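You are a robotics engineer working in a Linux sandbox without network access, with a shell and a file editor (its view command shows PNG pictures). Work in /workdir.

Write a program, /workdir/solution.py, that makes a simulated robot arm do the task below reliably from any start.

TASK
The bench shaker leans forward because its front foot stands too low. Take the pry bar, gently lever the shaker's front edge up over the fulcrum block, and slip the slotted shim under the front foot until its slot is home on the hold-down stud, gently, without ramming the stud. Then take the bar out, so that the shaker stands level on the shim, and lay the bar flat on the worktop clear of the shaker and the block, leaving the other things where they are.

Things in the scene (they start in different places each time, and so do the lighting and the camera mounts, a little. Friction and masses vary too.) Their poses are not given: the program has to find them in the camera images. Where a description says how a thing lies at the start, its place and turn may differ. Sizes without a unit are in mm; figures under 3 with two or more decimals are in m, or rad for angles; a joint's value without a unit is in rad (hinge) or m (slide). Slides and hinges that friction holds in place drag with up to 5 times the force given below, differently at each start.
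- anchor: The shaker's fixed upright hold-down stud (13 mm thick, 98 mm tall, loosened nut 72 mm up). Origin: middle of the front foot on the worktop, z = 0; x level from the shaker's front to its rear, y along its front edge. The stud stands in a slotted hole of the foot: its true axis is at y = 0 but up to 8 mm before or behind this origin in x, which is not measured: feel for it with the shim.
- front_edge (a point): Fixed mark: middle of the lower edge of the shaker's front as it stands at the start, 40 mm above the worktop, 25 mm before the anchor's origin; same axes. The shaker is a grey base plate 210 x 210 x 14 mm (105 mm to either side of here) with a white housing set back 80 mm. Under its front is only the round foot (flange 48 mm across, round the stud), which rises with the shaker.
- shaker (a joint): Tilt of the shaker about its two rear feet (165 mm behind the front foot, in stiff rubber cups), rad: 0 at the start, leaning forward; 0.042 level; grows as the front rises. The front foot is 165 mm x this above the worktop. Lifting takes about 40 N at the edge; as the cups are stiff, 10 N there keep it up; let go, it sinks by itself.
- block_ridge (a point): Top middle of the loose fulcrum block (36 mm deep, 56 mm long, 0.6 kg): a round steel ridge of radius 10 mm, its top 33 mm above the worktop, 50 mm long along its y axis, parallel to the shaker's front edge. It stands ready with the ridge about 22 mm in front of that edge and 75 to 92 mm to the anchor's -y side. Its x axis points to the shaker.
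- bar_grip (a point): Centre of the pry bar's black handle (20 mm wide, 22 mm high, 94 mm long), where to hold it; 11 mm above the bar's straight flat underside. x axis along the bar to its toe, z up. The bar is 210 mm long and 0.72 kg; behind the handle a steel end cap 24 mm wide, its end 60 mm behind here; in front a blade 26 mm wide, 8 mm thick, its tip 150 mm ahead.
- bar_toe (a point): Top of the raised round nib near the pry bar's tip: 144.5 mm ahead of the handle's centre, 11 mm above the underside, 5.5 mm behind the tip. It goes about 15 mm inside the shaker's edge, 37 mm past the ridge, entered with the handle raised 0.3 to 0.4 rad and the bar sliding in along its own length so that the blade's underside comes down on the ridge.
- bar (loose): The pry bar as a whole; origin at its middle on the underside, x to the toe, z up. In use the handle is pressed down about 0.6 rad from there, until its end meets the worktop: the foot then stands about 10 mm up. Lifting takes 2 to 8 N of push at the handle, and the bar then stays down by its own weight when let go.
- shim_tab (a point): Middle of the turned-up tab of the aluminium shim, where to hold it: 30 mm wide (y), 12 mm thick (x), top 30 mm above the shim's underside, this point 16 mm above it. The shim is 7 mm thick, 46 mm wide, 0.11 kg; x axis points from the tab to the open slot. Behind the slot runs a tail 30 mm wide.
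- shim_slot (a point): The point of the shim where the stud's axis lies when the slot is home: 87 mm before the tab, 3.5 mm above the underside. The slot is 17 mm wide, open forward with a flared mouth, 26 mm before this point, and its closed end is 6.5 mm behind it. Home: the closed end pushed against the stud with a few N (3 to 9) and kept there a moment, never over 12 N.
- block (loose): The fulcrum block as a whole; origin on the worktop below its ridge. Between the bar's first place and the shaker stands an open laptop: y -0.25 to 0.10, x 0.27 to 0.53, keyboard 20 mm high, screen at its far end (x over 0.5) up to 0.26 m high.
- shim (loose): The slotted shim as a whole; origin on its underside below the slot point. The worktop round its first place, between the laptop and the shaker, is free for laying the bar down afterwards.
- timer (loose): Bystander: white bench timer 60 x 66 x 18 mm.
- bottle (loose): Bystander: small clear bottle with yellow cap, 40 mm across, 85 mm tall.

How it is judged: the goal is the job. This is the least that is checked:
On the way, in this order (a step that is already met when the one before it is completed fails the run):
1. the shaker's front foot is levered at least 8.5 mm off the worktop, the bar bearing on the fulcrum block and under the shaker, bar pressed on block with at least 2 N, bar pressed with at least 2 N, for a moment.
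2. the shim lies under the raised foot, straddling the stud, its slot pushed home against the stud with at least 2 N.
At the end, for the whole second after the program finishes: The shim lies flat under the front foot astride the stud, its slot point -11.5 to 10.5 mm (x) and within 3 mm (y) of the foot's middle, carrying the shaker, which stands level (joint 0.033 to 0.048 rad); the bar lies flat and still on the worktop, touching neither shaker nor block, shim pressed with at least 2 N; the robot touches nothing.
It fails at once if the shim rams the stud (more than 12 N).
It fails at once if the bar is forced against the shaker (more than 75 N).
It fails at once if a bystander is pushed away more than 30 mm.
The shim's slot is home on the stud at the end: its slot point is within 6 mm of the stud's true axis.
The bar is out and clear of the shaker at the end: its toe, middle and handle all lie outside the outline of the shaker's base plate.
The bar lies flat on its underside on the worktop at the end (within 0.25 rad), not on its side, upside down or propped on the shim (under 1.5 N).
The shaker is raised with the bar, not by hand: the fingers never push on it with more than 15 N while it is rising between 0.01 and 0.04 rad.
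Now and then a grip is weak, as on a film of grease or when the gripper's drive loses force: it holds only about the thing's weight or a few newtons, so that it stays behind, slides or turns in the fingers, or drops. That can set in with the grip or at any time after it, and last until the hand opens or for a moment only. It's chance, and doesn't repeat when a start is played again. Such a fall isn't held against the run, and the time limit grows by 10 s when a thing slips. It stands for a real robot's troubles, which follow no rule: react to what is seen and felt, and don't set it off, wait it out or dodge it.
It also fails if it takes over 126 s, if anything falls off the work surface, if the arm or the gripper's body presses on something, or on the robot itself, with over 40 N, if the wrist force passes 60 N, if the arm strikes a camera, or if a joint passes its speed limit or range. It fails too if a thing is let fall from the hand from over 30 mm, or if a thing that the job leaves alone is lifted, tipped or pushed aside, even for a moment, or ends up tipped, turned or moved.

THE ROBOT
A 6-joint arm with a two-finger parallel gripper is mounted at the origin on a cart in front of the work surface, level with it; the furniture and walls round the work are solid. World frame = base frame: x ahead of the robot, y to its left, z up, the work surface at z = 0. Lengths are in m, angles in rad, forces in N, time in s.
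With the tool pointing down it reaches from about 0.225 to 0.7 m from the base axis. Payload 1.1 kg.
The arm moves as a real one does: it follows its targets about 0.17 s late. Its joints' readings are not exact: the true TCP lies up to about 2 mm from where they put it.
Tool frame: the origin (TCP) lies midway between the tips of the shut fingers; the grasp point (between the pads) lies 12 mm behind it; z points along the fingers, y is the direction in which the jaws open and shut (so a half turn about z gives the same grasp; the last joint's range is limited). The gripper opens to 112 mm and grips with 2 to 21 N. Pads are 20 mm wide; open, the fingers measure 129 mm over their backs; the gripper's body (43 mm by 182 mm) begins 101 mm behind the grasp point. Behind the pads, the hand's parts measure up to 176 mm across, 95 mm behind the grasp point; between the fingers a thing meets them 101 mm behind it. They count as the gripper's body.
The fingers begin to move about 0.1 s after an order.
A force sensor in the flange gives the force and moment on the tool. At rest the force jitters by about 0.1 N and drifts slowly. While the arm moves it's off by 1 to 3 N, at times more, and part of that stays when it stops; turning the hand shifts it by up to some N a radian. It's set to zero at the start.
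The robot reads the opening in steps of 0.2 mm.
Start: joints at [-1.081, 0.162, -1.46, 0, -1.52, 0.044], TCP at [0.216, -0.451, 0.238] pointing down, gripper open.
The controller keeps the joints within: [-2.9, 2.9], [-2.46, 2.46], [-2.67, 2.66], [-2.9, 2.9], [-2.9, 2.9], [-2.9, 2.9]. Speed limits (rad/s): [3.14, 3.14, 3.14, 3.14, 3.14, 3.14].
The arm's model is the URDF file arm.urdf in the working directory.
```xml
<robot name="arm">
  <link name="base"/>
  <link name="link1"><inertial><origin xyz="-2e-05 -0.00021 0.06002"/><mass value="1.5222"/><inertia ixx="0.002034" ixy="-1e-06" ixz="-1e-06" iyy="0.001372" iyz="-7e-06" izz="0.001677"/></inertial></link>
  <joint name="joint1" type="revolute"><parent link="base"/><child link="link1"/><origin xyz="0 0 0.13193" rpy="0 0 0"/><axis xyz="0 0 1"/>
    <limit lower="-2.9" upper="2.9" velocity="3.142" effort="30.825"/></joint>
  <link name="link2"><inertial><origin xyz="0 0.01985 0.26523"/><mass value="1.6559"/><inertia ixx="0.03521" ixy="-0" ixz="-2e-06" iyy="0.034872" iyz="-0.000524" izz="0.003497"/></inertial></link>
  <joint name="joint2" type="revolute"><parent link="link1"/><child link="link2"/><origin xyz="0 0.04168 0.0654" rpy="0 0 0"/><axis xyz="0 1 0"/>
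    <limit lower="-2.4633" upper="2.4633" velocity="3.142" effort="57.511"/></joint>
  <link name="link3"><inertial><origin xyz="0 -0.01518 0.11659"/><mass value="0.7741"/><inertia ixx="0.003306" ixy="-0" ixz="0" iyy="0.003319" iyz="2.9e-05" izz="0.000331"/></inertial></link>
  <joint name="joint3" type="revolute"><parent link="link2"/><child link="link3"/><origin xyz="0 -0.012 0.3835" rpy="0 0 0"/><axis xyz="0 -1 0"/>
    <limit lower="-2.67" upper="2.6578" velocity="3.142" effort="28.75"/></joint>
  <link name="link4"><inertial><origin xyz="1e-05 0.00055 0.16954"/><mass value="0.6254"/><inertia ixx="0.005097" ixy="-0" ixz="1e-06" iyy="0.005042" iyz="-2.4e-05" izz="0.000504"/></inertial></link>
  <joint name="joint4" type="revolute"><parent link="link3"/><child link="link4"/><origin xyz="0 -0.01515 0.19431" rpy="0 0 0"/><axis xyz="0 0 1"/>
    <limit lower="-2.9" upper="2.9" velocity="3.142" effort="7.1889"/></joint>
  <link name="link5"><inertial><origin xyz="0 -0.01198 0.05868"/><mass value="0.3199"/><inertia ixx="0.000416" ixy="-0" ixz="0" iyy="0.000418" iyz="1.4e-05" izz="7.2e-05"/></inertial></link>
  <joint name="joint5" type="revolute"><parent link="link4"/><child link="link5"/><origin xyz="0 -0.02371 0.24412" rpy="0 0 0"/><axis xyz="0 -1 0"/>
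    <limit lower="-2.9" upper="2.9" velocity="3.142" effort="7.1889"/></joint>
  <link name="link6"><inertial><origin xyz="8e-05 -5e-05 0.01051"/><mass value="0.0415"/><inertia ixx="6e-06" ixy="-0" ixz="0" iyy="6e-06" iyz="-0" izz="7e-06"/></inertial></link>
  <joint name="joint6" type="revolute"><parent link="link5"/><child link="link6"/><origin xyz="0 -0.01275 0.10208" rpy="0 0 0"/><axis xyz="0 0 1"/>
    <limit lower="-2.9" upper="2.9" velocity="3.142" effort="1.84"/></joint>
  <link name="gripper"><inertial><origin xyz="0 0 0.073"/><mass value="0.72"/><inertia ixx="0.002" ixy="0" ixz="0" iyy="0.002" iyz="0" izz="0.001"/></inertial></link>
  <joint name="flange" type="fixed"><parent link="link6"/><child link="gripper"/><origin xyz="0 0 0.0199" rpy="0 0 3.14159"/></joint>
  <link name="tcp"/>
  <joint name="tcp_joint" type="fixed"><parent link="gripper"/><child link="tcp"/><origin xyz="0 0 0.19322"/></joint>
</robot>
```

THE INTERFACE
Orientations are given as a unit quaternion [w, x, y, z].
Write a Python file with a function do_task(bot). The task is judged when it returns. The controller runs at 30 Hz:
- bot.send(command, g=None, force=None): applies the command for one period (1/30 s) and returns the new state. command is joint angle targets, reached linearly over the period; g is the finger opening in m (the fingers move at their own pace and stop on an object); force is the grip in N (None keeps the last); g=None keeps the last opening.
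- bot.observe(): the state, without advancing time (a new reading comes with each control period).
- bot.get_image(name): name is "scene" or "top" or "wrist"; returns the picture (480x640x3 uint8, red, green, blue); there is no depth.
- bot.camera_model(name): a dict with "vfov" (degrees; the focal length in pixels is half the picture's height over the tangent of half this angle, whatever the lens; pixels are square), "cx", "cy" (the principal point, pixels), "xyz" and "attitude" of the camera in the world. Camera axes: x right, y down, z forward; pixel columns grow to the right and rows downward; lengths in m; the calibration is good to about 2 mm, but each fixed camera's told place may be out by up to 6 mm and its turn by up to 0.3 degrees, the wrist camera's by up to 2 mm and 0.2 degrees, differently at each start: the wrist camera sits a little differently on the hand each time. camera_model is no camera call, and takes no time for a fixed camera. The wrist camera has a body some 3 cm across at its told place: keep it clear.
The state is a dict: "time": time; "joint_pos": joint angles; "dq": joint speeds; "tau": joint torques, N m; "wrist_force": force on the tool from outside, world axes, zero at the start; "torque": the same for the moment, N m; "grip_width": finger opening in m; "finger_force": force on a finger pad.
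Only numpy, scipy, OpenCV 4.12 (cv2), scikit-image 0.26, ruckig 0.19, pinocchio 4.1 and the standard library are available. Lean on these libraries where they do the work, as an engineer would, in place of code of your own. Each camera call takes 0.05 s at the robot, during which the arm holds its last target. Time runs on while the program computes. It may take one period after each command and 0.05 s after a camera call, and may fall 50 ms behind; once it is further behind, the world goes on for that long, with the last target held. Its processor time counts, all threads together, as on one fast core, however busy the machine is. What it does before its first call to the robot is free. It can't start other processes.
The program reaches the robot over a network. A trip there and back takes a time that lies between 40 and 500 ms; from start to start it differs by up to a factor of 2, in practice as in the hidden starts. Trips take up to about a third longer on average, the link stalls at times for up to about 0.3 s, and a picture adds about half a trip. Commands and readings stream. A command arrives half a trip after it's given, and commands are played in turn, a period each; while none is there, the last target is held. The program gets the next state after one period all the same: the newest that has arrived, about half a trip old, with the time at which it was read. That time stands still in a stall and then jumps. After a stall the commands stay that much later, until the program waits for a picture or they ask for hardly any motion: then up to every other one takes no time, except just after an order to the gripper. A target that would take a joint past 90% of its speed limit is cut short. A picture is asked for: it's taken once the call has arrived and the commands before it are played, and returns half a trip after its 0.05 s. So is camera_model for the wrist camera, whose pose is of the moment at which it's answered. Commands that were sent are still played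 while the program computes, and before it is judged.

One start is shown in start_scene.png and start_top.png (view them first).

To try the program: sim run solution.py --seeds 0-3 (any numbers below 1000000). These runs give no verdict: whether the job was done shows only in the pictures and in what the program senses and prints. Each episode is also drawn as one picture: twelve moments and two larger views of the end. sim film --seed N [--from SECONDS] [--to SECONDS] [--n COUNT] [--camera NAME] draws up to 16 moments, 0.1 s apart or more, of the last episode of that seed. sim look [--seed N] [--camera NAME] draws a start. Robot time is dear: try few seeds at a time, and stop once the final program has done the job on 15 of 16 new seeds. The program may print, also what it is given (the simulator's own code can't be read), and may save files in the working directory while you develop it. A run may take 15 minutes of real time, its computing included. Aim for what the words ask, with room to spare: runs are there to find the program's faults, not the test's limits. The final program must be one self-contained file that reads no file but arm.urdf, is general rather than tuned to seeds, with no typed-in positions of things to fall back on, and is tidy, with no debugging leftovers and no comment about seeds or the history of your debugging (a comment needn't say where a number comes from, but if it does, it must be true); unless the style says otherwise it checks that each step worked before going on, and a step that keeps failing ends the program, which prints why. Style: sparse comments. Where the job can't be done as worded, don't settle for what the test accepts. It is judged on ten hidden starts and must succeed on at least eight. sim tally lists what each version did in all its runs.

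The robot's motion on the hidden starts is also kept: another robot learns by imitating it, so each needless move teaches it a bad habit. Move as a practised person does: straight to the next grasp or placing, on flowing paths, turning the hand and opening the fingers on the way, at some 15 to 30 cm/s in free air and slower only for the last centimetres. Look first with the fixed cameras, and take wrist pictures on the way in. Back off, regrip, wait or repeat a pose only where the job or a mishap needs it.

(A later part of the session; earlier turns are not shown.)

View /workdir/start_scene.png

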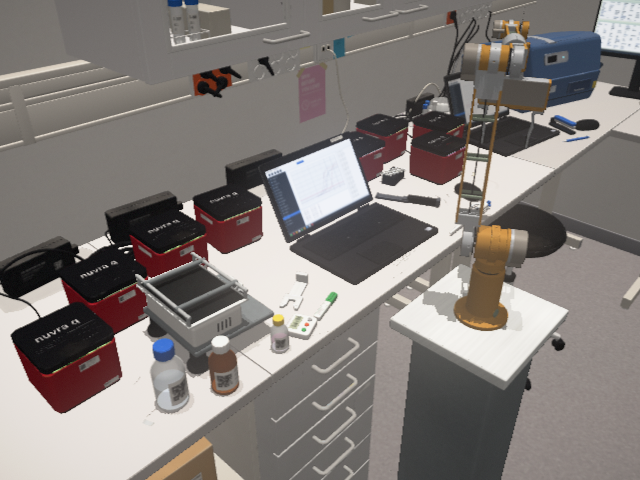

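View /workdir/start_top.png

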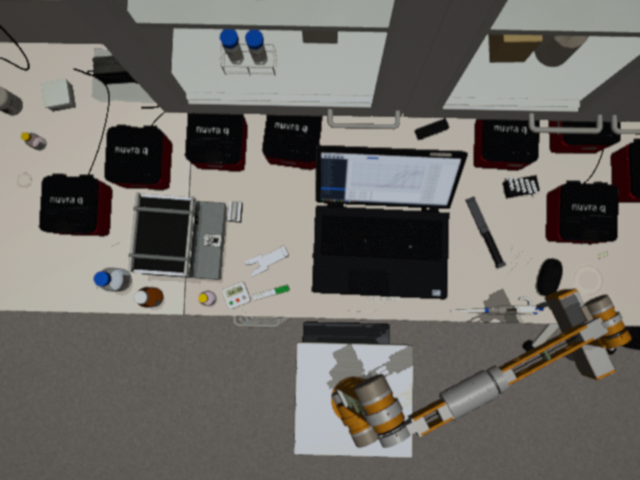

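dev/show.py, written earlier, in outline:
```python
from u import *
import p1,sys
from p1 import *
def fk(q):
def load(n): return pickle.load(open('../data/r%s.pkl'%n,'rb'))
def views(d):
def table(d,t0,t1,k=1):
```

```bash
cd /workdir/dev; python3 show.py 1363; python3 -c "
from show import *
d=load(1363); table(d,3.8,6.4,3); print(); table(d,10.2,16.8,3); print(); table(d,23,30.4,3); print(); table(d,32.3,36,3)"
```

View /workdir/pics/film_12_1.png

View /workdir/pics/a.png

View /workdir/pics/b.png

```text
3.83 [ 394.69 -355.57   49.61  323.73 -250.25] [  5.04  -1.61 -34.73] [0.60 5.26 0.26] [-0.05  0.13  0.10] 50.1 0.0
3.92 [ 397.55 -357.20   39.04  326.12 -250.39] [  2.19   0.03 -29.18] [-0.72  5.94 -0.12] [-0.04  0.12  0.09] 50.1 0.0
4.02 [ 399.75 -358.35   30.73  327.92 -251.09] [ -0.01   1.18 -23.98] [-0.04  5.66  0.52] [-0.04  0.11  0.10] 50.1 0.0
4.12 [ 400.22 -358.13   23.20  329.03 -250.84] [ -0.48   0.95 -17.56] [0.24 5.11 0.98] [-0.05  0.11  0.09] 50.1 0.0
4.22 [ 400.22 -357.81   17.34  329.48 -250.64] [ -0.48   0.63 -11.84] [0.57 5.03 0.47] [-0.04  0.12  0.08] 50.1 0.0
4.32 [ 400.06 -357.49   12.48  329.67 -250.37] [-0.33  0.32 -6.98] [0.80 5.29 0.89] [-0.04  0.12  0.10] 50.1 0.0
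4.41 [ 399.90 -357.27    8.86  329.76 -250.12] [-0.17  0.10 -3.36] [-0.10  5.55  1.64] [-0.04  0.13  0.09] 50.1 0.0
4.53 [ 399.83 -357.18    6.42  329.77 -250.05] [-0.10  0.00 -0.92] [0.42 5.40 0.89] [-0.04  0.11  0.10] 50.1 0.0
4.59 [ 399.86 -357.20    6.03  329.78 -250.10] [-0.12  0.02 -0.53] [0.29 5.29 0.85] [-0.04  0.11  0.09] 48.9 0.0
4.72 [ 399.89 -357.23    5.75  329.78 -250.16] [-0.15  0.05 -0.25] [0.20 5.48 0.97] [-0.03  0.12  0.10] 35.4 0.0
4.82 [ 399.60 -356.45    5.63  328.41 -250.02] [ 0.14 -0.73 -0.13] [-1.19  8.60  2.82] [0.43 0.22 0.22] 22.4 0.8
4.93 [ 399.76 -356.14    5.50  327.89 -250.22] [-0.03 -1.03  0.00] [0.15 6.69 2.92] [0.30 0.03 0.17] 19.8 21.0
5.03 [ 399.78 -356.14    5.50  327.89 -249.39] [-0.04 -1.03  0.03] [-0.77  5.89  3.27] [0.18 0.24 0.15] 19.8 21.0
5.12 [ 399.76 -356.15    5.49  327.93 -249.95] [-0.03 -0.97  0.57] [-0.48  6.02  3.19] [0.18 0.22 0.15] 19.8 21.0
5.22 [ 399.79 -356.14    5.49  327.94 -249.94] [-0.04 -0.80  2.32] [-0.69  5.95  3.10] [0.16 0.25 0.16] 19.8 21.0
5.33 [ 399.77 -356.13    5.48  327.92 -249.95] [-0.02 -0.50  5.25] [-0.69  5.89  3.20] [0.18 0.22 0.14] 19.8 21.0
5.42 [ 399.78 -356.14    5.50  327.92 -249.98] [-0.02 -0.20  8.03] [-0.53  6.06  2.88] [0.18 0.21 0.16] 19.8 21.0
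5.53 [ 399.77 -356.13    5.49  327.97 -249.89] [-0.00 -0.05  9.57] [-0.04  5.79  2.98] [0.12 0.17 0.12] 19.8 21.0
5.62 [ 399.76 -356.13    5.50  327.96 -249.41] [ 0.01 -0.01  9.97] [0.66 5.12 1.33] [-0.04  0.03  0.09] 19.8 21.0
5.73 [ 398.81 -355.86    5.57  327.44 -246.79] [ 0.96 -0.27  9.92] [ 0.80  5.64 -5.36] [-0.17  0.20  0.06] 19.8 21.0
5.83 [ 394.94 -353.51    6.90  327.59 -240.84] [ 4.83 -2.62  8.60] [-0.93  6.11 -6.42] [-0.04  0.63  0.14] 19.8 21.0
5.92 [ 395.32 -355.00    9.34  325.40 -243.06] [ 4.45 -1.13  6.15] [ 0.32  5.51 -6.37] [-0.22  0.29  0.09] 19.8 21.0
6.03 [ 394.76 -355.19   10.91  326.12 -244.00] [ 5.01 -0.94  4.58] [-0.10  5.59 -6.54] [-0.12  0.43  0.11] 19.8 21.0
6.13 [ 395.68 -355.62   12.36  325.17 -245.82] [ 4.09 -0.51  3.13] [ 0.57  5.91 -6.43] [-0.13  0.40  0.10] 19.8 21.0
6.22 [ 397.07 -355.79   13.57  326.06 -247.34] [ 2.70 -0.34  1.92] [ 0.08  6.06 -6.02] [-0.15  0.39  0.10] 19.8 21.0
6.33 [ 398.38 -355.88   14.57  327.27 -248.52] [ 1.39 -0.25  0.94] [-0.31  5.87 -6.56] [-0.14  0.39  0.09] 19.8 21.0

10.20 [ 488.68  238.28   82.28 1614.83 -349.40] [ 0.77 -0.31  0.04] [-3.28  6.07 -5.45] [-0.61 -0.04  0.08] 19.8 21.0
10.28 [ 488.90  238.20   82.24 1614.44 -349.52] [ 1.87 -0.08  0.50] [-3.19  5.98 -5.86] [-0.60 -0.04  0.09] 19.8 21.0
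10.41 [ 489.14  238.02   82.24 1613.48 -349.66] [6.35 0.62 2.05] [-3.44  6.25 -5.62] [-0.62 -0.04  0.09] 19.8 21.0
10.51 [ 489.25  237.95   82.24 1612.92 -349.70] [13.12  1.46  4.28] [-3.17  6.16 -5.61] [-0.62 -0.05  0.10] 19.8 21.0
10.59 [ 489.63  237.89   82.32 1610.86 -348.49] [19.80  2.30  6.51] [-3.45  6.45 -6.03] [-0.56 -0.01  0.10] 19.8 21.0
10.69 [ 491.74  236.36   82.61 1607.93 -333.14] [24.76  4.61  8.52] [-4.27  5.77 -6.10] [-0.57  0.04  0.11] 19.8 21.0
10.81 [ 497.74  234.85   84.04 1603.05 -289.71] [25.82  6.91  9.39] [-4.39  6.83 -6.56] [-0.53 -0.02  0.06] 19.8 21.0
10.90 [ 503.16  236.33   86.05 1608.42 -243.57] [27.31  6.29  9.56] [-3.67  7.26 -5.37] [-0.41 -0.02  0.09] 19.8 21.0
11.00 [ 509.97  237.40   88.32 1613.19 -188.04] [25.42  7.01  7.90] [-3.50  5.93 -6.03] [-0.29 -0.05  0.09] 19.8 21.0
11.08 [ 515.07  239.10   90.14 1617.51 -145.19] [21.69  8.78  3.90] [-5.11  6.89 -4.97] [-0.18 -0.02  0.09] 19.8 21.0
11.20 [ 522.39  241.37   92.50 1622.98  -78.18] [14.13 10.70 -1.85] [-4.07  7.61 -6.09] [-0.07  0.00  0.08] 19.8 21.0
11.31 [ 529.46  243.36   94.50 1628.62  -16.86] [ 6.77 12.56 -7.00] [-4.12  8.83 -6.25] [0.04 0.02 0.09] 19.8 21.0
11.38 [ 534.56  245.42   94.89 1632.28   19.80] [  1.42  13.81 -10.08] [-3.69  7.45 -6.12] [0.10 0.03 0.10] 19.8 21.0
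11.51 [ 538.28  248.51   93.15 1632.92   72.64] [ -2.53  13.83 -10.84] [-3.18  6.99 -7.71] [0.23 0.03 0.09] 19.8 21.0
11.57 [ 538.57  250.44   91.20 1631.88   93.93] [ -3.06  15.07 -11.30] [-3.64  7.30 -7.74] [0.24 0.00 0.08] 19.8 21.0
11.70 [ 536.97  256.38   87.13 1636.07  131.76] [-1.71 12.55 -9.23] [-4.10  7.60 -8.49] [0.33 0.05 0.08] 19.8 21.0
11.79 [ 535.39  261.09   84.79 1640.02  143.63] [-0.40 11.46 -8.52] [-3.90  8.69 -7.78] [0.31 0.12 0.07] 19.8 21.0
11.90 [ 535.65  262.75   82.50 1641.07  150.13] [-0.94 13.48 -7.78] [-3.70  8.23 -6.90] [0.40 0.05 0.08] 19.8 21.0
11.98 [ 535.77  264.54   80.89 1641.27  151.97] [-1.33 15.34 -7.72] [-3.18  7.11 -7.65] [0.40 0.05 0.07] 19.8 21.0
12.10 [ 535.89  267.53   78.62 1639.87  152.87] [-1.68 15.35 -6.72] [-3.10  8.43 -7.89] [0.49 0.08 0.09] 19.8 21.0
12.20 [ 536.15  270.82   77.31 1639.50  153.02] [-2.03 13.30 -5.94] [-3.54  8.55 -6.80] [0.47 0.04 0.09] 19.8 21.0
12.31 [ 535.72  274.88   75.55 1639.23  153.48] [-1.61  9.33 -4.22] [-3.28  8.13 -6.79] [0.51 0.06 0.09] 19.8 21.0
12.38 [ 535.21  278.03   74.29 1638.59  153.87] [-1.08  6.06 -3.22] [-3.37  7.85 -7.33] [0.49 0.05 0.07] 19.8 21.0
12.51 [ 533.69  283.34   72.28 1643.57  154.75] [ 0.49 -0.02 -2.82] [-4.01  8.45 -6.06] [0.47 0.03 0.07] 19.8 21.0
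12.59 [ 532.60  285.75   71.25 1646.61  155.09] [ 1.68 -3.77 -4.74] [-3.80  9.63 -7.27] [0.57 0.11 0.08] 19.8 21.0
12.71 [ 533.26  285.75   71.34 1651.65  154.86] [ 1.12 -5.11 -8.09] [-3.67  8.16 -6.47] [0.46 0.05 0.10] 19.8 21.0
12.79 [ 533.69  286.12   70.93 1649.03  150.72] [  0.78  -6.68 -10.98] [-4.63  8.00 -7.18] [0.40 0.12 0.08] 19.8 21.0
12.91 [ 535.10  285.84   68.65 1644.95  128.64] [ -0.55  -7.48 -12.03] [-2.90  8.63 -6.83] [0.50 0.05 0.09] 19.8 21.0
13.00 [ 535.01  284.31   66.47 1641.26   99.75] [ -0.39  -6.84 -13.06] [-3.71  7.79 -5.56] [0.52 0.06 0.09] 19.8 21.0
13.11 [ 535.29  281.98   63.61 1640.47   60.07] [ -0.62  -5.15 -12.72] [-3.81  9.53 -5.38] [0.43 0.07 0.09] 19.8 21.0
13.18 [ 535.44  280.73   61.34 1640.04   30.99] [ -0.74  -4.30 -12.29] [-3.69  9.03 -5.29] [0.38 0.05 0.09] 19.8 21.0
13.29 [ 535.59  279.21   57.91 1639.86  -11.54] [ -0.87  -3.11 -10.55] [-3.23  9.03 -5.39] [0.32 0.05 0.08] 19.8 21.0
13.41 [ 535.76  277.78   54.37 1639.57  -54.63] [-1.01 -1.97 -8.70] [-3.84  7.47 -5.66] [0.24 0.04 0.09] 19.8 21.0
13.50 [ 535.88  276.88   52.06 1639.46  -82.46] [-1.12 -1.34 -8.08] [-4.10  8.01 -4.82] [0.19 0.05 0.09] 19.8 21.0
13.59 [ 535.91  276.44   50.14 1639.75 -105.61] [-1.13 -1.13 -7.87] [-3.54  7.07 -5.19] [ 0.12 -0.04  0.07] 19.8 21.0
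13.69 [ 535.66  275.96   48.29 1640.47 -127.43] [-0.87 -0.84 -7.71] [-3.00  7.33 -5.15] [ 0.07 -0.05  0.06] 19.8 21.0
13.80 [ 535.38  275.60   46.37 1641.04 -149.83] [-0.57 -0.63 -7.49] [-2.89  6.90 -4.94] [ 0.01 -0.05  0.05] 19.8 21.0
13.91 [ 535.33  275.46   44.92 1641.47 -171.92] [-0.51 -0.62 -7.73] [-3.07  7.57 -3.29] [-0.08 -0.03  0.05] 19.8 21.0
13.97 [ 535.32  275.52   44.52 1642.67 -185.07] [-0.50 -0.77 -9.03] [-2.94  8.00 -1.47] [-0.25 -0.07  0.06] 19.8 21.0
14.10 [ 535.42  275.77   44.29 1644.17 -211.02] [ -0.60  -1.08 -10.50] [-3.91  7.84  1.95] [-0.22 -0.01  0.07] 19.8 21.0
14.21 [ 535.68  275.99   43.92 1645.19 -233.97] [ -0.86  -1.33 -11.81] [-5.44  6.56  6.77] [-0.20  0.41  0.19] 19.8 21.0
14.30 [ 536.19  276.14   42.76 1649.58 -253.04] [ -1.36  -1.47 -12.34] [-5.20  6.70  6.61] [-0.11  0.38  0.19] 19.8 21.0
14.40 [ 536.52  276.29   41.38 1651.30 -273.45] [ -1.69  -1.57 -12.63] [-5.32  6.87  7.61] [-0.04  0.37  0.24] 19.8 21.0
14.50 [ 536.76  276.41   40.25 1651.99 -293.77] [ -1.94  -1.62 -13.18] [-5.80  7.30  7.08] [-0.03  0.39  0.28] 19.8 21.0
14.59 [ 536.90  276.48   39.17 1652.49 -312.32] [ -2.09  -1.59 -13.68] [-5.27  6.70  7.82] [-0.00  0.40  0.31] 19.8 21.0
14.68 [ 536.99  276.47   38.22 1652.75 -330.82] [ -2.19  -1.49 -13.88] [-5.44  6.15  8.35] [-0.00  0.44  0.33] 19.8 21.0
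14.80 [ 537.07  276.48   37.17 1652.90 -354.44] [ -2.27  -1.44 -13.54] [-5.47  5.83  8.27] [-0.02  0.46  0.36] 19.8 21.0
14.89 [ 537.17  276.54   36.46 1653.11 -372.61] [ -2.37  -1.44 -13.45] [-5.56  5.54  8.68] [-0.00  0.50  0.39] 19.8 21.0
15.01 [ 537.21  276.50   34.92 1653.36 -393.17] [ -2.42  -1.33 -12.53] [-5.81  4.73  8.94] [-0.00  0.52  0.42] 19.8 21.0
15.11 [ 537.23  276.45   33.73 1653.29 -407.11] [ -2.45  -1.21 -11.96] [-5.95  4.63  8.74] [0.03 0.50 0.44] 19.8 21.0
15.21 [ 537.26  276.42   32.89 1653.40 -417.13] [ -2.48  -1.10 -11.74] [-6.17  4.87  8.36] [0.02 0.50 0.43] 19.8 21.0
15.30 [ 537.27  276.39   32.25 1653.57 -424.57] [ -2.50  -1.00 -11.71] [-6.32  5.60  8.28] [0.02 0.51 0.44] 19.8 21.0
15.39 [ 537.30  276.40   31.67 1653.74 -431.46] [ -2.53  -0.93 -11.70] [-5.75  5.00  8.99] [0.04 0.48 0.44] 19.8 21.0
15.47 [ 537.31  276.40   31.14 1653.91 -437.57] [ -2.54  -0.88 -11.48] [-5.83  4.76  9.05] [0.04 0.51 0.44] 19.8 21.0
15.53 [ 537.31  276.41   30.79 1653.99 -441.85] [ -2.55  -0.89 -11.18] [-5.99  5.25  8.78] [0.07 0.52 0.44] 19.8 21.0
15.69 [ 537.35  276.40   29.81 1654.14 -453.38] [ -2.58  -0.88 -10.20] [-5.91  5.07  8.57] [0.07 0.51 0.45] 19.8 21.0
15.80 [ 537.36  276.42   29.19 1654.13 -460.50] [-2.59 -0.90 -9.59] [-5.94  5.04  8.53] [0.08 0.51 0.45] 19.8 21.0
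15.88 [ 537.36  276.42   28.88 1654.10 -464.23] [-2.60 -0.90 -9.27] [-6.38  4.96  9.01] [0.10 0.50 0.46] 19.8 21.0
16.01 [ 537.37  276.43   28.68 1654.11 -466.87] [-2.61 -0.91 -9.07] [-6.35  4.77  9.12] [0.10 0.50 0.46] 19.8 21.0
16.11 [ 537.36  276.43   28.65 1654.21 -467.37] [-2.60 -0.91 -9.04] [-6.50  4.53  9.17] [0.08 0.51 0.47] 19.8 21.0
16.21 [ 537.37  276.43   28.65 1654.23 -467.51] [-2.61 -0.91 -9.04] [-6.42  4.72  9.02] [0.09 0.51 0.46] 19.8 21.0
16.28 [ 537.36  276.44   28.64 1654.27 -467.54] [-2.60 -0.92 -9.03] [-6.35  4.73  8.95] [0.10 0.51 0.45] 19.8 21.0
16.41 [ 537.36  276.44   28.63 1654.28 -467.54] [-2.60 -0.92 -9.03] [-6.54  4.86  9.43] [0.08 0.53 0.47] 19.8 21.0
16.50 [ 538.44  275.87   27.17 1649.83 -465.38] [-3.67 -0.35 -7.56] [-4.20  5.76  1.76] [-0.22 -0.03  0.09] 22.1 0.0
16.57 [ 538.87  274.33   24.16 1644.45 -463.62] [-4.10  1.19 -4.55] [-4.35  5.36  1.19] [-0.28 -0.01  0.08] 29.1 0.0
16.70 [ 538.55  272.19   21.20 1637.88 -463.72] [-3.79  3.33 -1.60] [-3.80  5.94  1.71] [-0.24 -0.04  0.09] 45.9 0.0
16.80 [ 538.22  272.24   20.21 1636.40 -464.11] [-3.45  3.28 -0.25] [-3.63  5.76  1.64] [-0.23 -0.03  0.07] 49.4 0.0

23.11 [ 456.40  251.22   10.33 1618.50 -249.03] [-0.23  1.33  0.17] [-3.79  7.33 -0.16] [-0.21 -0.03  0.10] 29.8 21.0
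23.20 [ 456.26  251.73   10.41 1619.34 -249.18] [-0.20  1.44 -0.22] [-3.42  7.21  0.08] [-0.20 -0.01  0.09] 29.8 21.0
23.29 [ 456.18  252.11   10.47 1619.73 -249.48] [-0.47  3.09 -1.28] [-3.37  6.89  0.23] [-0.21 -0.02  0.08] 29.8 21.0
23.42 [ 456.20  252.30   10.51 1619.77 -249.72] [-0.90  5.52 -2.46] [-3.46  6.90  0.18] [-0.22 -0.02  0.09] 29.8 21.0
23.51 [ 456.28  252.38   10.50 1619.75 -249.83] [-1.23  8.00 -2.95] [-3.41  6.84  0.15] [-0.22 -0.01  0.09] 29.8 21.0
23.61 [ 456.45  252.72   10.06 1618.88 -249.89] [-1.53 10.16 -2.54] [-3.57  6.79  0.12] [-0.23 -0.01  0.10] 29.8 21.0
23.71 [ 456.20  254.42    9.13 1616.11 -249.93] [-1.41 10.95 -1.62] [-3.18  6.56 -0.19] [-0.21 -0.01  0.08] 29.8 21.0
23.82 [ 455.54  257.35    8.10 1615.56 -249.92] [-0.87 10.53 -0.58] [-3.33  5.86  0.10] [-0.21 -0.02  0.09] 29.8 21.0
23.90 [ 455.19  259.71    7.69 1615.45 -250.05] [-0.64 10.66 -0.18] [-3.49  6.40  0.22] [-0.23 -0.01  0.08] 29.8 21.0
24.01 [ 454.91  262.74    7.56 1615.42 -250.42] [-0.49 10.12 -0.05] [-3.37  7.24 -0.01] [-0.22 -0.02  0.09] 29.8 21.0
24.10 [ 454.74  265.21    7.56 1615.48 -250.61] [-0.44 10.16 -0.04] [-4.01  6.20 -0.03] [-0.23 -0.01  0.09] 29.8 21.0
24.22 [ 454.60  268.09    7.53 1615.76 -250.37] [-0.42  9.77 -0.02] [-3.78  7.00  0.24] [-0.22 -0.01  0.08] 29.8 21.0
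24.32 [ 454.48  270.53    7.52 1615.88 -250.21] [-0.43  9.83 -0.01] [-3.23  5.76 -0.03] [-0.23 -0.01  0.08] 29.8 21.0
24.38 [ 454.37  272.12    7.46 1615.91 -250.05] [-0.45 10.74  0.05] [-3.62  6.58 -0.56] [-0.25 -0.02  0.09] 29.8 21.0
24.52 [ 454.24  275.35    7.45 1616.06 -249.94] [-0.44 10.00  0.06] [-2.85  6.82 -0.75] [-0.25 -0.03  0.09] 29.8 21.0
24.60 [ 454.17  277.40    7.45 1616.63 -249.93] [-0.49 10.45  0.06] [-3.64  6.46 -0.38] [-0.26 -0.02  0.07] 29.8 21.0
24.71 [ 454.04  280.03    7.46 1617.53 -249.93] [-0.48 10.32  0.05] [-3.41  7.00 -0.43] [-0.25 -0.02  0.09] 29.8 21.0
24.82 [ 453.90  282.64    7.45 1618.50 -249.92] [-0.47 10.20  0.06] [-3.44  6.63 -0.37] [-0.27 -0.02  0.08] 29.8 21.0
24.92 [ 453.78  285.11    7.45 1619.35 -249.89] [-0.47 10.23  0.06] [-3.45  6.64 -0.37] [-0.27 -0.02  0.08] 29.8 21.0
24.99 [ 453.69  286.92    7.44 1618.73 -249.81] [-0.51 10.92  0.07] [-2.88  6.23 -0.77] [-0.29 -0.04  0.09] 29.8 21.0
25.12 [ 453.58  289.87    7.42 1617.55 -249.62] [-0.52 10.47  0.09] [-2.96  5.82  0.25] [-0.35 -0.05  0.09] 29.8 21.0
25.21 [ 453.53  292.02    7.43 1616.94 -249.55] [-0.60 10.82  0.09] [-3.36  5.77  0.41] [-0.38 -0.06  0.10] 29.8 21.0
25.31 [ 453.44  294.17    7.40 1616.38 -249.46] [-0.63 11.16  0.11] [-3.05  5.26  0.17] [-0.42 -0.07  0.09] 29.8 21.0
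25.41 [ 453.34  296.51    7.38 1616.02 -249.43] [-0.64 11.01  0.13] [-3.27  5.09 -0.13] [-0.47 -0.08  0.10] 29.8 21.0
25.51 [ 453.22  298.93    7.36 1615.82 -249.37] [-0.57  9.55  0.15] [-2.98  5.39 -0.73] [-0.51 -0.10  0.09] 29.8 21.0
25.61 [ 453.10  301.37    7.34 1615.64 -249.32] [-0.45  7.19  0.18] [-3.11  4.91  0.00] [-0.56 -0.11  0.08] 29.8 21.0
25.72 [ 452.94  304.03    7.30 1615.52 -249.31] [-0.30  4.53  0.21] [-2.99  4.33 -0.59] [-0.60 -0.12  0.09] 29.8 21.0
25.78 [ 452.83  305.56    7.29 1615.55 -249.36] [-0.18  3.00  0.22] [-3.34  4.56 -0.28] [-0.61 -0.13  0.07] 29.8 21.0
25.88 [ 452.72  307.07    7.28 1615.62 -249.41] [-0.07  1.48  0.23] [-2.79  4.84 -0.18] [-0.64 -0.14  0.09] 29.8 21.0
26.01 [ 452.66  307.90    7.28 1615.64 -249.43] [-0.01  0.65  0.23] [-3.10  4.36 -0.43] [-0.69 -0.15  0.09] 29.8 21.0
26.11 [ 452.65  308.04    7.30 1615.63 -249.43] [0.00 0.52 0.21] [-3.12  3.87 -0.41] [-0.70 -0.16  0.08] 29.8 21.0
26.21 [ 452.65  308.06    7.30 1615.64 -249.39] [-0.00  0.60  0.21] [-2.82  3.90 -0.52] [-0.74 -0.15  0.08] 29.8 21.0
26.31 [ 452.63  308.08    7.30 1615.64 -249.35] [0.01 0.78 0.22] [-3.11  3.58 -0.56] [-0.75 -0.16  0.07] 29.8 21.0
26.41 [ 452.64  308.08    7.30 1615.68 -249.33] [-0.01  0.97  0.21] [-3.10  3.53 -0.57] [-0.79 -0.15  0.08] 29.8 21.0
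26.48 [ 452.64  308.09    7.31 1615.67 -249.32] [-0.03  1.17  0.20] [-3.04  3.69 -0.47] [-0.83 -0.16  0.08] 29.8 21.0
26.62 [ 452.64  308.24    7.34 1615.72 -249.32] [-0.04  1.22  0.17] [-2.90  3.38 -0.96] [-0.87 -0.18  0.07] 29.8 21.0
26.72 [ 452.62  308.53    7.33 1615.85 -249.38] [-0.03  1.13  0.18] [-3.12  3.55 -0.85] [-0.85 -0.17  0.06] 29.8 21.0
26.80 [ 452.60  308.73    7.33 1615.88 -249.40] [-0.01  1.13  0.19] [-3.31  3.03 -0.49] [-0.85 -0.17  0.07] 29.8 21.0
26.80 [ 452.60  308.73    7.33 1615.88 -249.40] [-0.02  1.33  0.19] [-3.31  3.03 -0.49] [-0.85 -0.17  0.07] 29.8 21.0
27.00 [ 452.57  309.10    7.33 1615.93 -249.40] [-0.00  1.15  0.18] [-2.80  2.94 -0.66] [-0.89 -0.19  0.06] 29.8 21.0
27.10 [ 452.55  309.29    7.35 1615.99 -249.45] [0.01 1.17 0.17] [-3.11  2.94 -0.98] [-0.89 -0.17  0.07] 29.8 21.0
27.21 [ 452.53  309.45    7.32 1615.99 -249.41] [0.01 1.20 0.19] [-3.05  2.69 -1.09] [-0.93 -0.19  0.07] 29.8 21.0
27.30 [ 452.52  309.68    7.35 1615.99 -249.45] [0.01 1.17 0.16] [-3.06  2.87 -1.03] [-0.95 -0.18  0.07] 29.8 21.0
27.41 [ 452.50  309.91    7.35 1615.97 -249.45] [0.03 1.14 0.16] [-3.22  2.87 -0.91] [-0.97 -0.18  0.09] 29.8 21.0
27.52 [ 452.48  310.17    7.34 1615.97 -249.49] [0.04 1.09 0.17] [-3.15  2.50 -0.99] [-0.97 -0.18  0.08] 29.8 21.0
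27.61 [ 452.46  310.37    7.33 1615.96 -249.52] [0.04 1.09 0.18] [-2.97  2.68 -1.05] [-0.99 -0.19  0.09] 29.8 21.0
27.72 [ 452.45  310.58    7.34 1615.96 -249.53] [0.05 1.08 0.18] [-3.22  2.65 -1.21] [-1.02 -0.19  0.09] 29.8 21.0
27.82 [ 452.43  310.77    7.33 1615.98 -249.53] [0.06 1.08 0.18] [-3.24  2.49 -0.88] [-1.03 -0.18  0.08] 29.8 21.0
27.90 [ 452.41  310.93    7.32 1615.94 -249.54] [0.07 1.12 0.19] [-3.17  2.37 -1.29] [-1.04 -0.18  0.08] 29.8 21.0
28.01 [ 452.41  311.16    7.34 1615.93 -249.57] [0.05 1.10 0.17] [-3.07  2.48 -1.09] [-1.08 -0.19  0.08] 29.8 21.0
28.12 [ 452.41  311.39    7.34 1615.90 -249.59] [0.05 1.07 0.17] [-3.02  2.38 -0.99] [-1.07 -0.18  0.09] 29.8 21.0
28.21 [ 452.40  311.57    7.35 1615.87 -249.63] [0.05 1.08 0.16] [-2.87  2.47 -1.11] [-1.09 -0.18  0.09] 29.8 21.0
28.32 [ 452.38  311.79    7.35 1615.87 -249.62] [0.05 1.06 0.17] [-2.78  1.98 -1.24] [-1.11 -0.18  0.08] 29.8 21.0
28.41 [ 452.37  311.97    7.33 1615.84 -249.62] [0.06 1.08 0.18] [-2.79  1.98 -1.47] [-1.14 -0.19  0.08] 29.8 21.0
28.51 [ 452.37  312.19    7.36 1615.82 -249.67] [0.05 1.06 0.16] [-2.84  1.79 -1.12] [-1.14 -0.18  0.08] 29.8 21.0
28.62 [ 452.35  312.42    7.35 1615.83 -249.69] [0.05 1.03 0.17] [-3.06  1.92 -1.41] [-1.16 -0.19  0.08] 29.8 21.0
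28.70 [ 452.35  312.55    7.34 1615.81 -249.64] [0.05 1.10 0.17] [-3.00  1.38 -1.64] [-1.20 -0.19  0.09] 29.8 21.0
28.81 [ 452.34  312.54    7.33 1615.72 -249.49] [0.04 1.24 0.18] [-3.09  0.78 -1.13] [-1.30 -0.17  0.10] 29.8 21.0
28.91 [ 452.35  312.58    7.34 1615.72 -249.44] [0.04 1.20 0.18] [-3.36  0.70 -1.01] [-1.32 -0.16  0.12] 29.8 21.0
28.98 [ 452.36  312.59    7.33 1615.66 -249.39] [0.03 1.19 0.19] [-3.30  0.68 -0.69] [-1.35 -0.14  0.13] 29.8 21.0
29.12 [ 452.34  312.60    7.29 1615.61 -249.25] [0.05 1.19 0.22] [-3.41  0.39 -0.64] [-1.42 -0.12  0.15] 29.8 21.0
29.20 [ 452.34  312.60    7.29 1615.57 -249.23] [0.05 1.18 0.22] [-3.44  0.17 -0.33] [-1.44 -0.10  0.17] 29.8 21.0
29.30 [ 452.35  312.60    7.30 1615.53 -249.24] [0.04 1.18 0.21] [-3.52  0.19 -0.66] [-1.42 -0.11  0.17] 29.8 21.0
29.41 [ 452.34  312.60    7.29 1615.54 -249.23] [0.05 1.18 0.22] [-3.67  0.33 -0.55] [-1.44 -0.10  0.17] 29.8 21.0
29.51 [ 452.35  312.60    7.29 1615.54 -249.23] [0.04 1.18 0.22] [-3.41  0.29 -0.46] [-1.43 -0.09  0.18] 29.8 21.0
29.61 [ 452.34  312.60    7.28 1615.50 -249.24] [0.05 1.18 0.23] [-3.48  0.15 -0.33] [-1.43 -0.09  0.17] 29.8 21.0
29.72 [ 452.34  312.61    7.30 1615.55 -249.23] [0.05 1.18 0.22] [-3.45  0.27 -0.48] [-1.44 -0.10  0.17] 29.8 21.0
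29.81 [ 452.35  312.61    7.29 1615.52 -249.25] [0.04 1.18 0.22] [-3.66  0.24 -0.47] [-1.43 -0.11  0.17] 29.8 21.0
29.92 [ 452.35  312.60    7.29 1615.50 -249.25] [0.04 1.18 0.22] [-3.39  0.09 -0.27] [-1.45 -0.10  0.15] 29.8 21.0
30.02 [ 452.35  312.61    7.29 1615.50 -249.25] [0.04 1.18 0.22] [-3.71  0.19 -0.89] [-1.44 -0.10  0.16] 29.8 21.0
30.11 [ 452.35  312.59    7.29 1615.51 -249.23] [0.04 1.19 0.22] [-3.68  0.09 -0.36] [-1.43 -0.11  0.15] 29.8 21.0
30.21 [ 452.93  319.16   10.03 1613.60 -260.05] [-0.54 -5.38 -2.52] [-3.56  8.24  1.07] [-0.00  0.00  0.08] 36.1 0.0
30.29 [ 451.69  321.82   10.43 1616.53 -259.56] [ 0.69 -8.03 -2.92] [-3.69  7.30  1.46] [-0.04  0.04  0.10] 46.6 0.0

32.31 [ 544.27  276.68   47.10 1688.29 -440.98] [ -2.88   0.71 -26.95] [-3.81  6.00  2.03] [-0.22 -0.04  0.08] 50.1 0.0
32.42 [ 543.24  276.80   38.45 1688.46 -441.17] [ -1.85   0.59 -19.45] [-3.94  6.63  1.43] [-0.22 -0.04  0.08] 50.1 0.0
32.50 [ 542.53  277.00   32.23 1688.76 -441.21] [ -1.13   0.39 -13.34] [-3.88  5.83  1.54] [-0.22 -0.05  0.08] 50.1 0.0
32.61 [ 543.78  277.78   27.85 1692.06 -442.09] [-2.39 -0.40 -8.96] [-4.77  4.82  7.48] [-0.11 -0.47  0.06] 50.1 0.0
32.69 [ 545.43  278.39   27.33 1692.96 -443.19] [-4.03 -1.01 -8.45] [-6.26  4.69 10.56] [-0.01 -0.59  0.08] 50.1 0.0
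32.80 [ 546.51  278.78   27.03 1693.46 -443.81] [-5.12 -1.40 -8.15] [-6.74  5.03 11.91] [-0.00 -0.64  0.09] 50.1 0.0
32.91 [ 547.08  278.95   26.90 1693.60 -444.00] [-5.68 -1.57 -8.01] [-5.58  5.30 11.63] [ 0.01 -0.69  0.08] 46.4 0.0
33.01 [ 546.14  278.97   26.96 1697.87 -443.97] [-4.75 -1.58 -8.07] [-8.06  4.55 13.34] [-0.17 -0.52  0.30] 34.5 0.8
33.09 [ 546.02  278.96   26.90 1699.26 -443.91] [-4.63 -1.58 -8.01] [-7.24  4.02 12.51] [-0.17 -0.52  0.39] 23.5 0.8
33.20 [ 546.14  278.92   26.75 1703.49 -443.53] [-4.74 -1.54 -7.87] [-6.05  4.43 12.99] [-0.11 -0.54  0.61] 20.3 20.8
33.31 [ 546.01  278.91   26.75 1703.33 -443.47] [-4.63 -1.54 -7.74] [-6.59  3.76 13.20] [-0.20 -0.57  0.55] 20.3 20.8
33.42 [ 546.01  278.91   26.74 1703.23 -443.48] [-4.82 -1.74 -6.09] [-6.69  3.93 13.05] [-0.21 -0.56  0.53] 20.3 20.8
33.52 [ 545.99  278.91   26.74 1703.27 -443.48] [-5.27 -2.22 -2.11] [-6.55  3.96 13.03] [-0.21 -0.56  0.52] 20.3 20.8
33.60 [ 546.00  278.91   26.75 1703.27 -443.47] [-5.72 -2.68  2.11] [-6.77  3.90 13.09] [-0.20 -0.56  0.53] 20.3 20.8
33.71 [ 546.00  278.91   26.75 1703.05 -443.25] [-5.88 -2.84  5.00] [-6.49  4.46 13.10] [-0.17 -0.56  0.55] 20.3 20.8
33.81 [ 545.99  278.87   26.74 1697.37 -440.89] [-5.89 -2.78  7.12] [-3.68  5.08  8.87] [-0.16 -0.37  0.62] 20.3 21.0
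33.91 [ 543.97  278.41   27.04 1683.45 -435.94] [-3.88 -2.24  8.90] [-3.36  5.54  4.63] [-0.26 -0.52  0.28] 20.3 20.7
34.01 [ 541.10  277.66   27.05 1667.57 -425.31] [-1.01 -1.36 10.96] [-2.19  6.01 -0.02] [-0.07 -0.35  0.06] 20.0 20.7
34.12 [ 538.04  276.83   27.32 1659.56 -404.92] [ 2.03 -0.35 12.77] [-2.33  7.32 -1.39] [ 0.03 -0.38 -0.08] 19.8 21.0
34.21 [ 535.81  275.41   27.44 1654.04 -381.91] [ 4.24  1.31 14.72] [-2.80  6.11 -2.84] [-0.19 -0.31 -0.09] 19.8 21.0
34.32 [ 534.38  273.10   28.75 1655.78 -354.25] [ 5.65  3.90 15.49] [-3.81  5.42 -3.34] [-0.23 -0.07  0.07] 19.8 21.0
34.40 [ 534.92  272.86   30.59 1661.33 -333.22] [ 5.08  4.48 15.72] [-3.63  5.79 -4.58] [-0.32 -0.08  0.11] 19.8 21.0
34.51 [ 534.79  272.94   32.90 1659.56 -306.18] [ 5.18  4.79 15.48] [-3.00  6.36 -3.71] [-0.25 -0.08  0.07] 19.8 21.0
34.61 [ 534.89  273.13   35.17 1660.46 -281.04] [ 5.05  5.04 15.28] [-3.62  6.09 -4.12] [-0.29 -0.10  0.09] 19.8 21.0
34.71 [ 534.24  273.72   37.88 1659.45 -255.49] [ 5.66  4.94 14.64] [-4.44  5.44 -6.20] [-0.45  0.01  0.11] 19.8 21.0
34.82 [ 535.64  275.41   41.45 1658.73 -229.69] [ 4.22  3.81 13.13] [-3.66  6.42 -6.50] [-0.36 -0.07  0.08] 19.8 21.0
34.92 [ 537.44  277.03   45.74 1660.55 -206.45] [ 2.38  2.78 10.88] [-3.51  6.34 -5.85] [-0.29 -0.06  0.09] 19.8 21.0
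35.00 [ 538.20  278.00   48.88 1662.64 -186.85] [1.58 2.45 9.78] [-3.74  5.73 -5.80] [-0.28 -0.04  0.09] 19.8 21.0
35.10 [ 538.68  279.61   52.78 1658.15 -166.47] [1.04 1.55 7.91] [-3.09  6.96 -5.81] [-0.19 -0.01  0.09] 19.8 21.0
35.20 [ 539.26  280.43   56.29 1657.11 -141.98] [0.40 1.48 6.41] [-3.74  6.40 -6.86] [-0.26 -0.03  0.09] 19.8 21.0
35.31 [ 539.32  281.24   58.25 1659.53 -116.68] [0.28 1.47 6.45] [-3.25  6.97 -6.69] [-0.15 -0.01  0.09] 19.8 21.0
35.40 [ 539.29  281.54   59.41 1660.09  -93.68] [0.25 2.00 7.28] [-3.71  7.72 -6.95] [-0.09  0.01  0.09] 19.8 21.0
35.52 [ 539.35  281.84   60.98 1659.56  -64.04] [0.20 1.58 7.72] [-3.21  6.77 -6.47] [-0.04 -0.01  0.09] 19.8 21.0
35.59 [ 539.43  282.13   62.19 1659.03  -45.06] [ 0.36 -1.84  8.60] [-3.97  7.32 -7.00] [-0.00  0.01  0.08] 19.8 21.0
35.70 [ 539.53  282.72   64.13 1658.37  -17.76] [ 0.65 -7.74  8.81] [-3.42  6.97 -6.01] [0.07 0.01 0.09] 19.8 21.0
35.80 [ 539.80  283.59   65.96 1657.90    6.46] [  0.80 -14.18   9.14] [-3.71  7.86 -6.86] [0.10 0.04 0.08] 19.8 21.0
35.90 [ 540.70  285.37   67.88 1659.41   25.11] [  0.32 -21.57   9.42] [-3.03  8.46 -6.75] [ 0.24 -0.12  0.09] 19.8 21.0
35.99 [ 539.40  284.30   69.71 1663.27   37.03] [  2.07 -26.68  10.45] [-4.85  8.31 -5.73] [0.29 0.11 0.09] 19.8 21.0
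```

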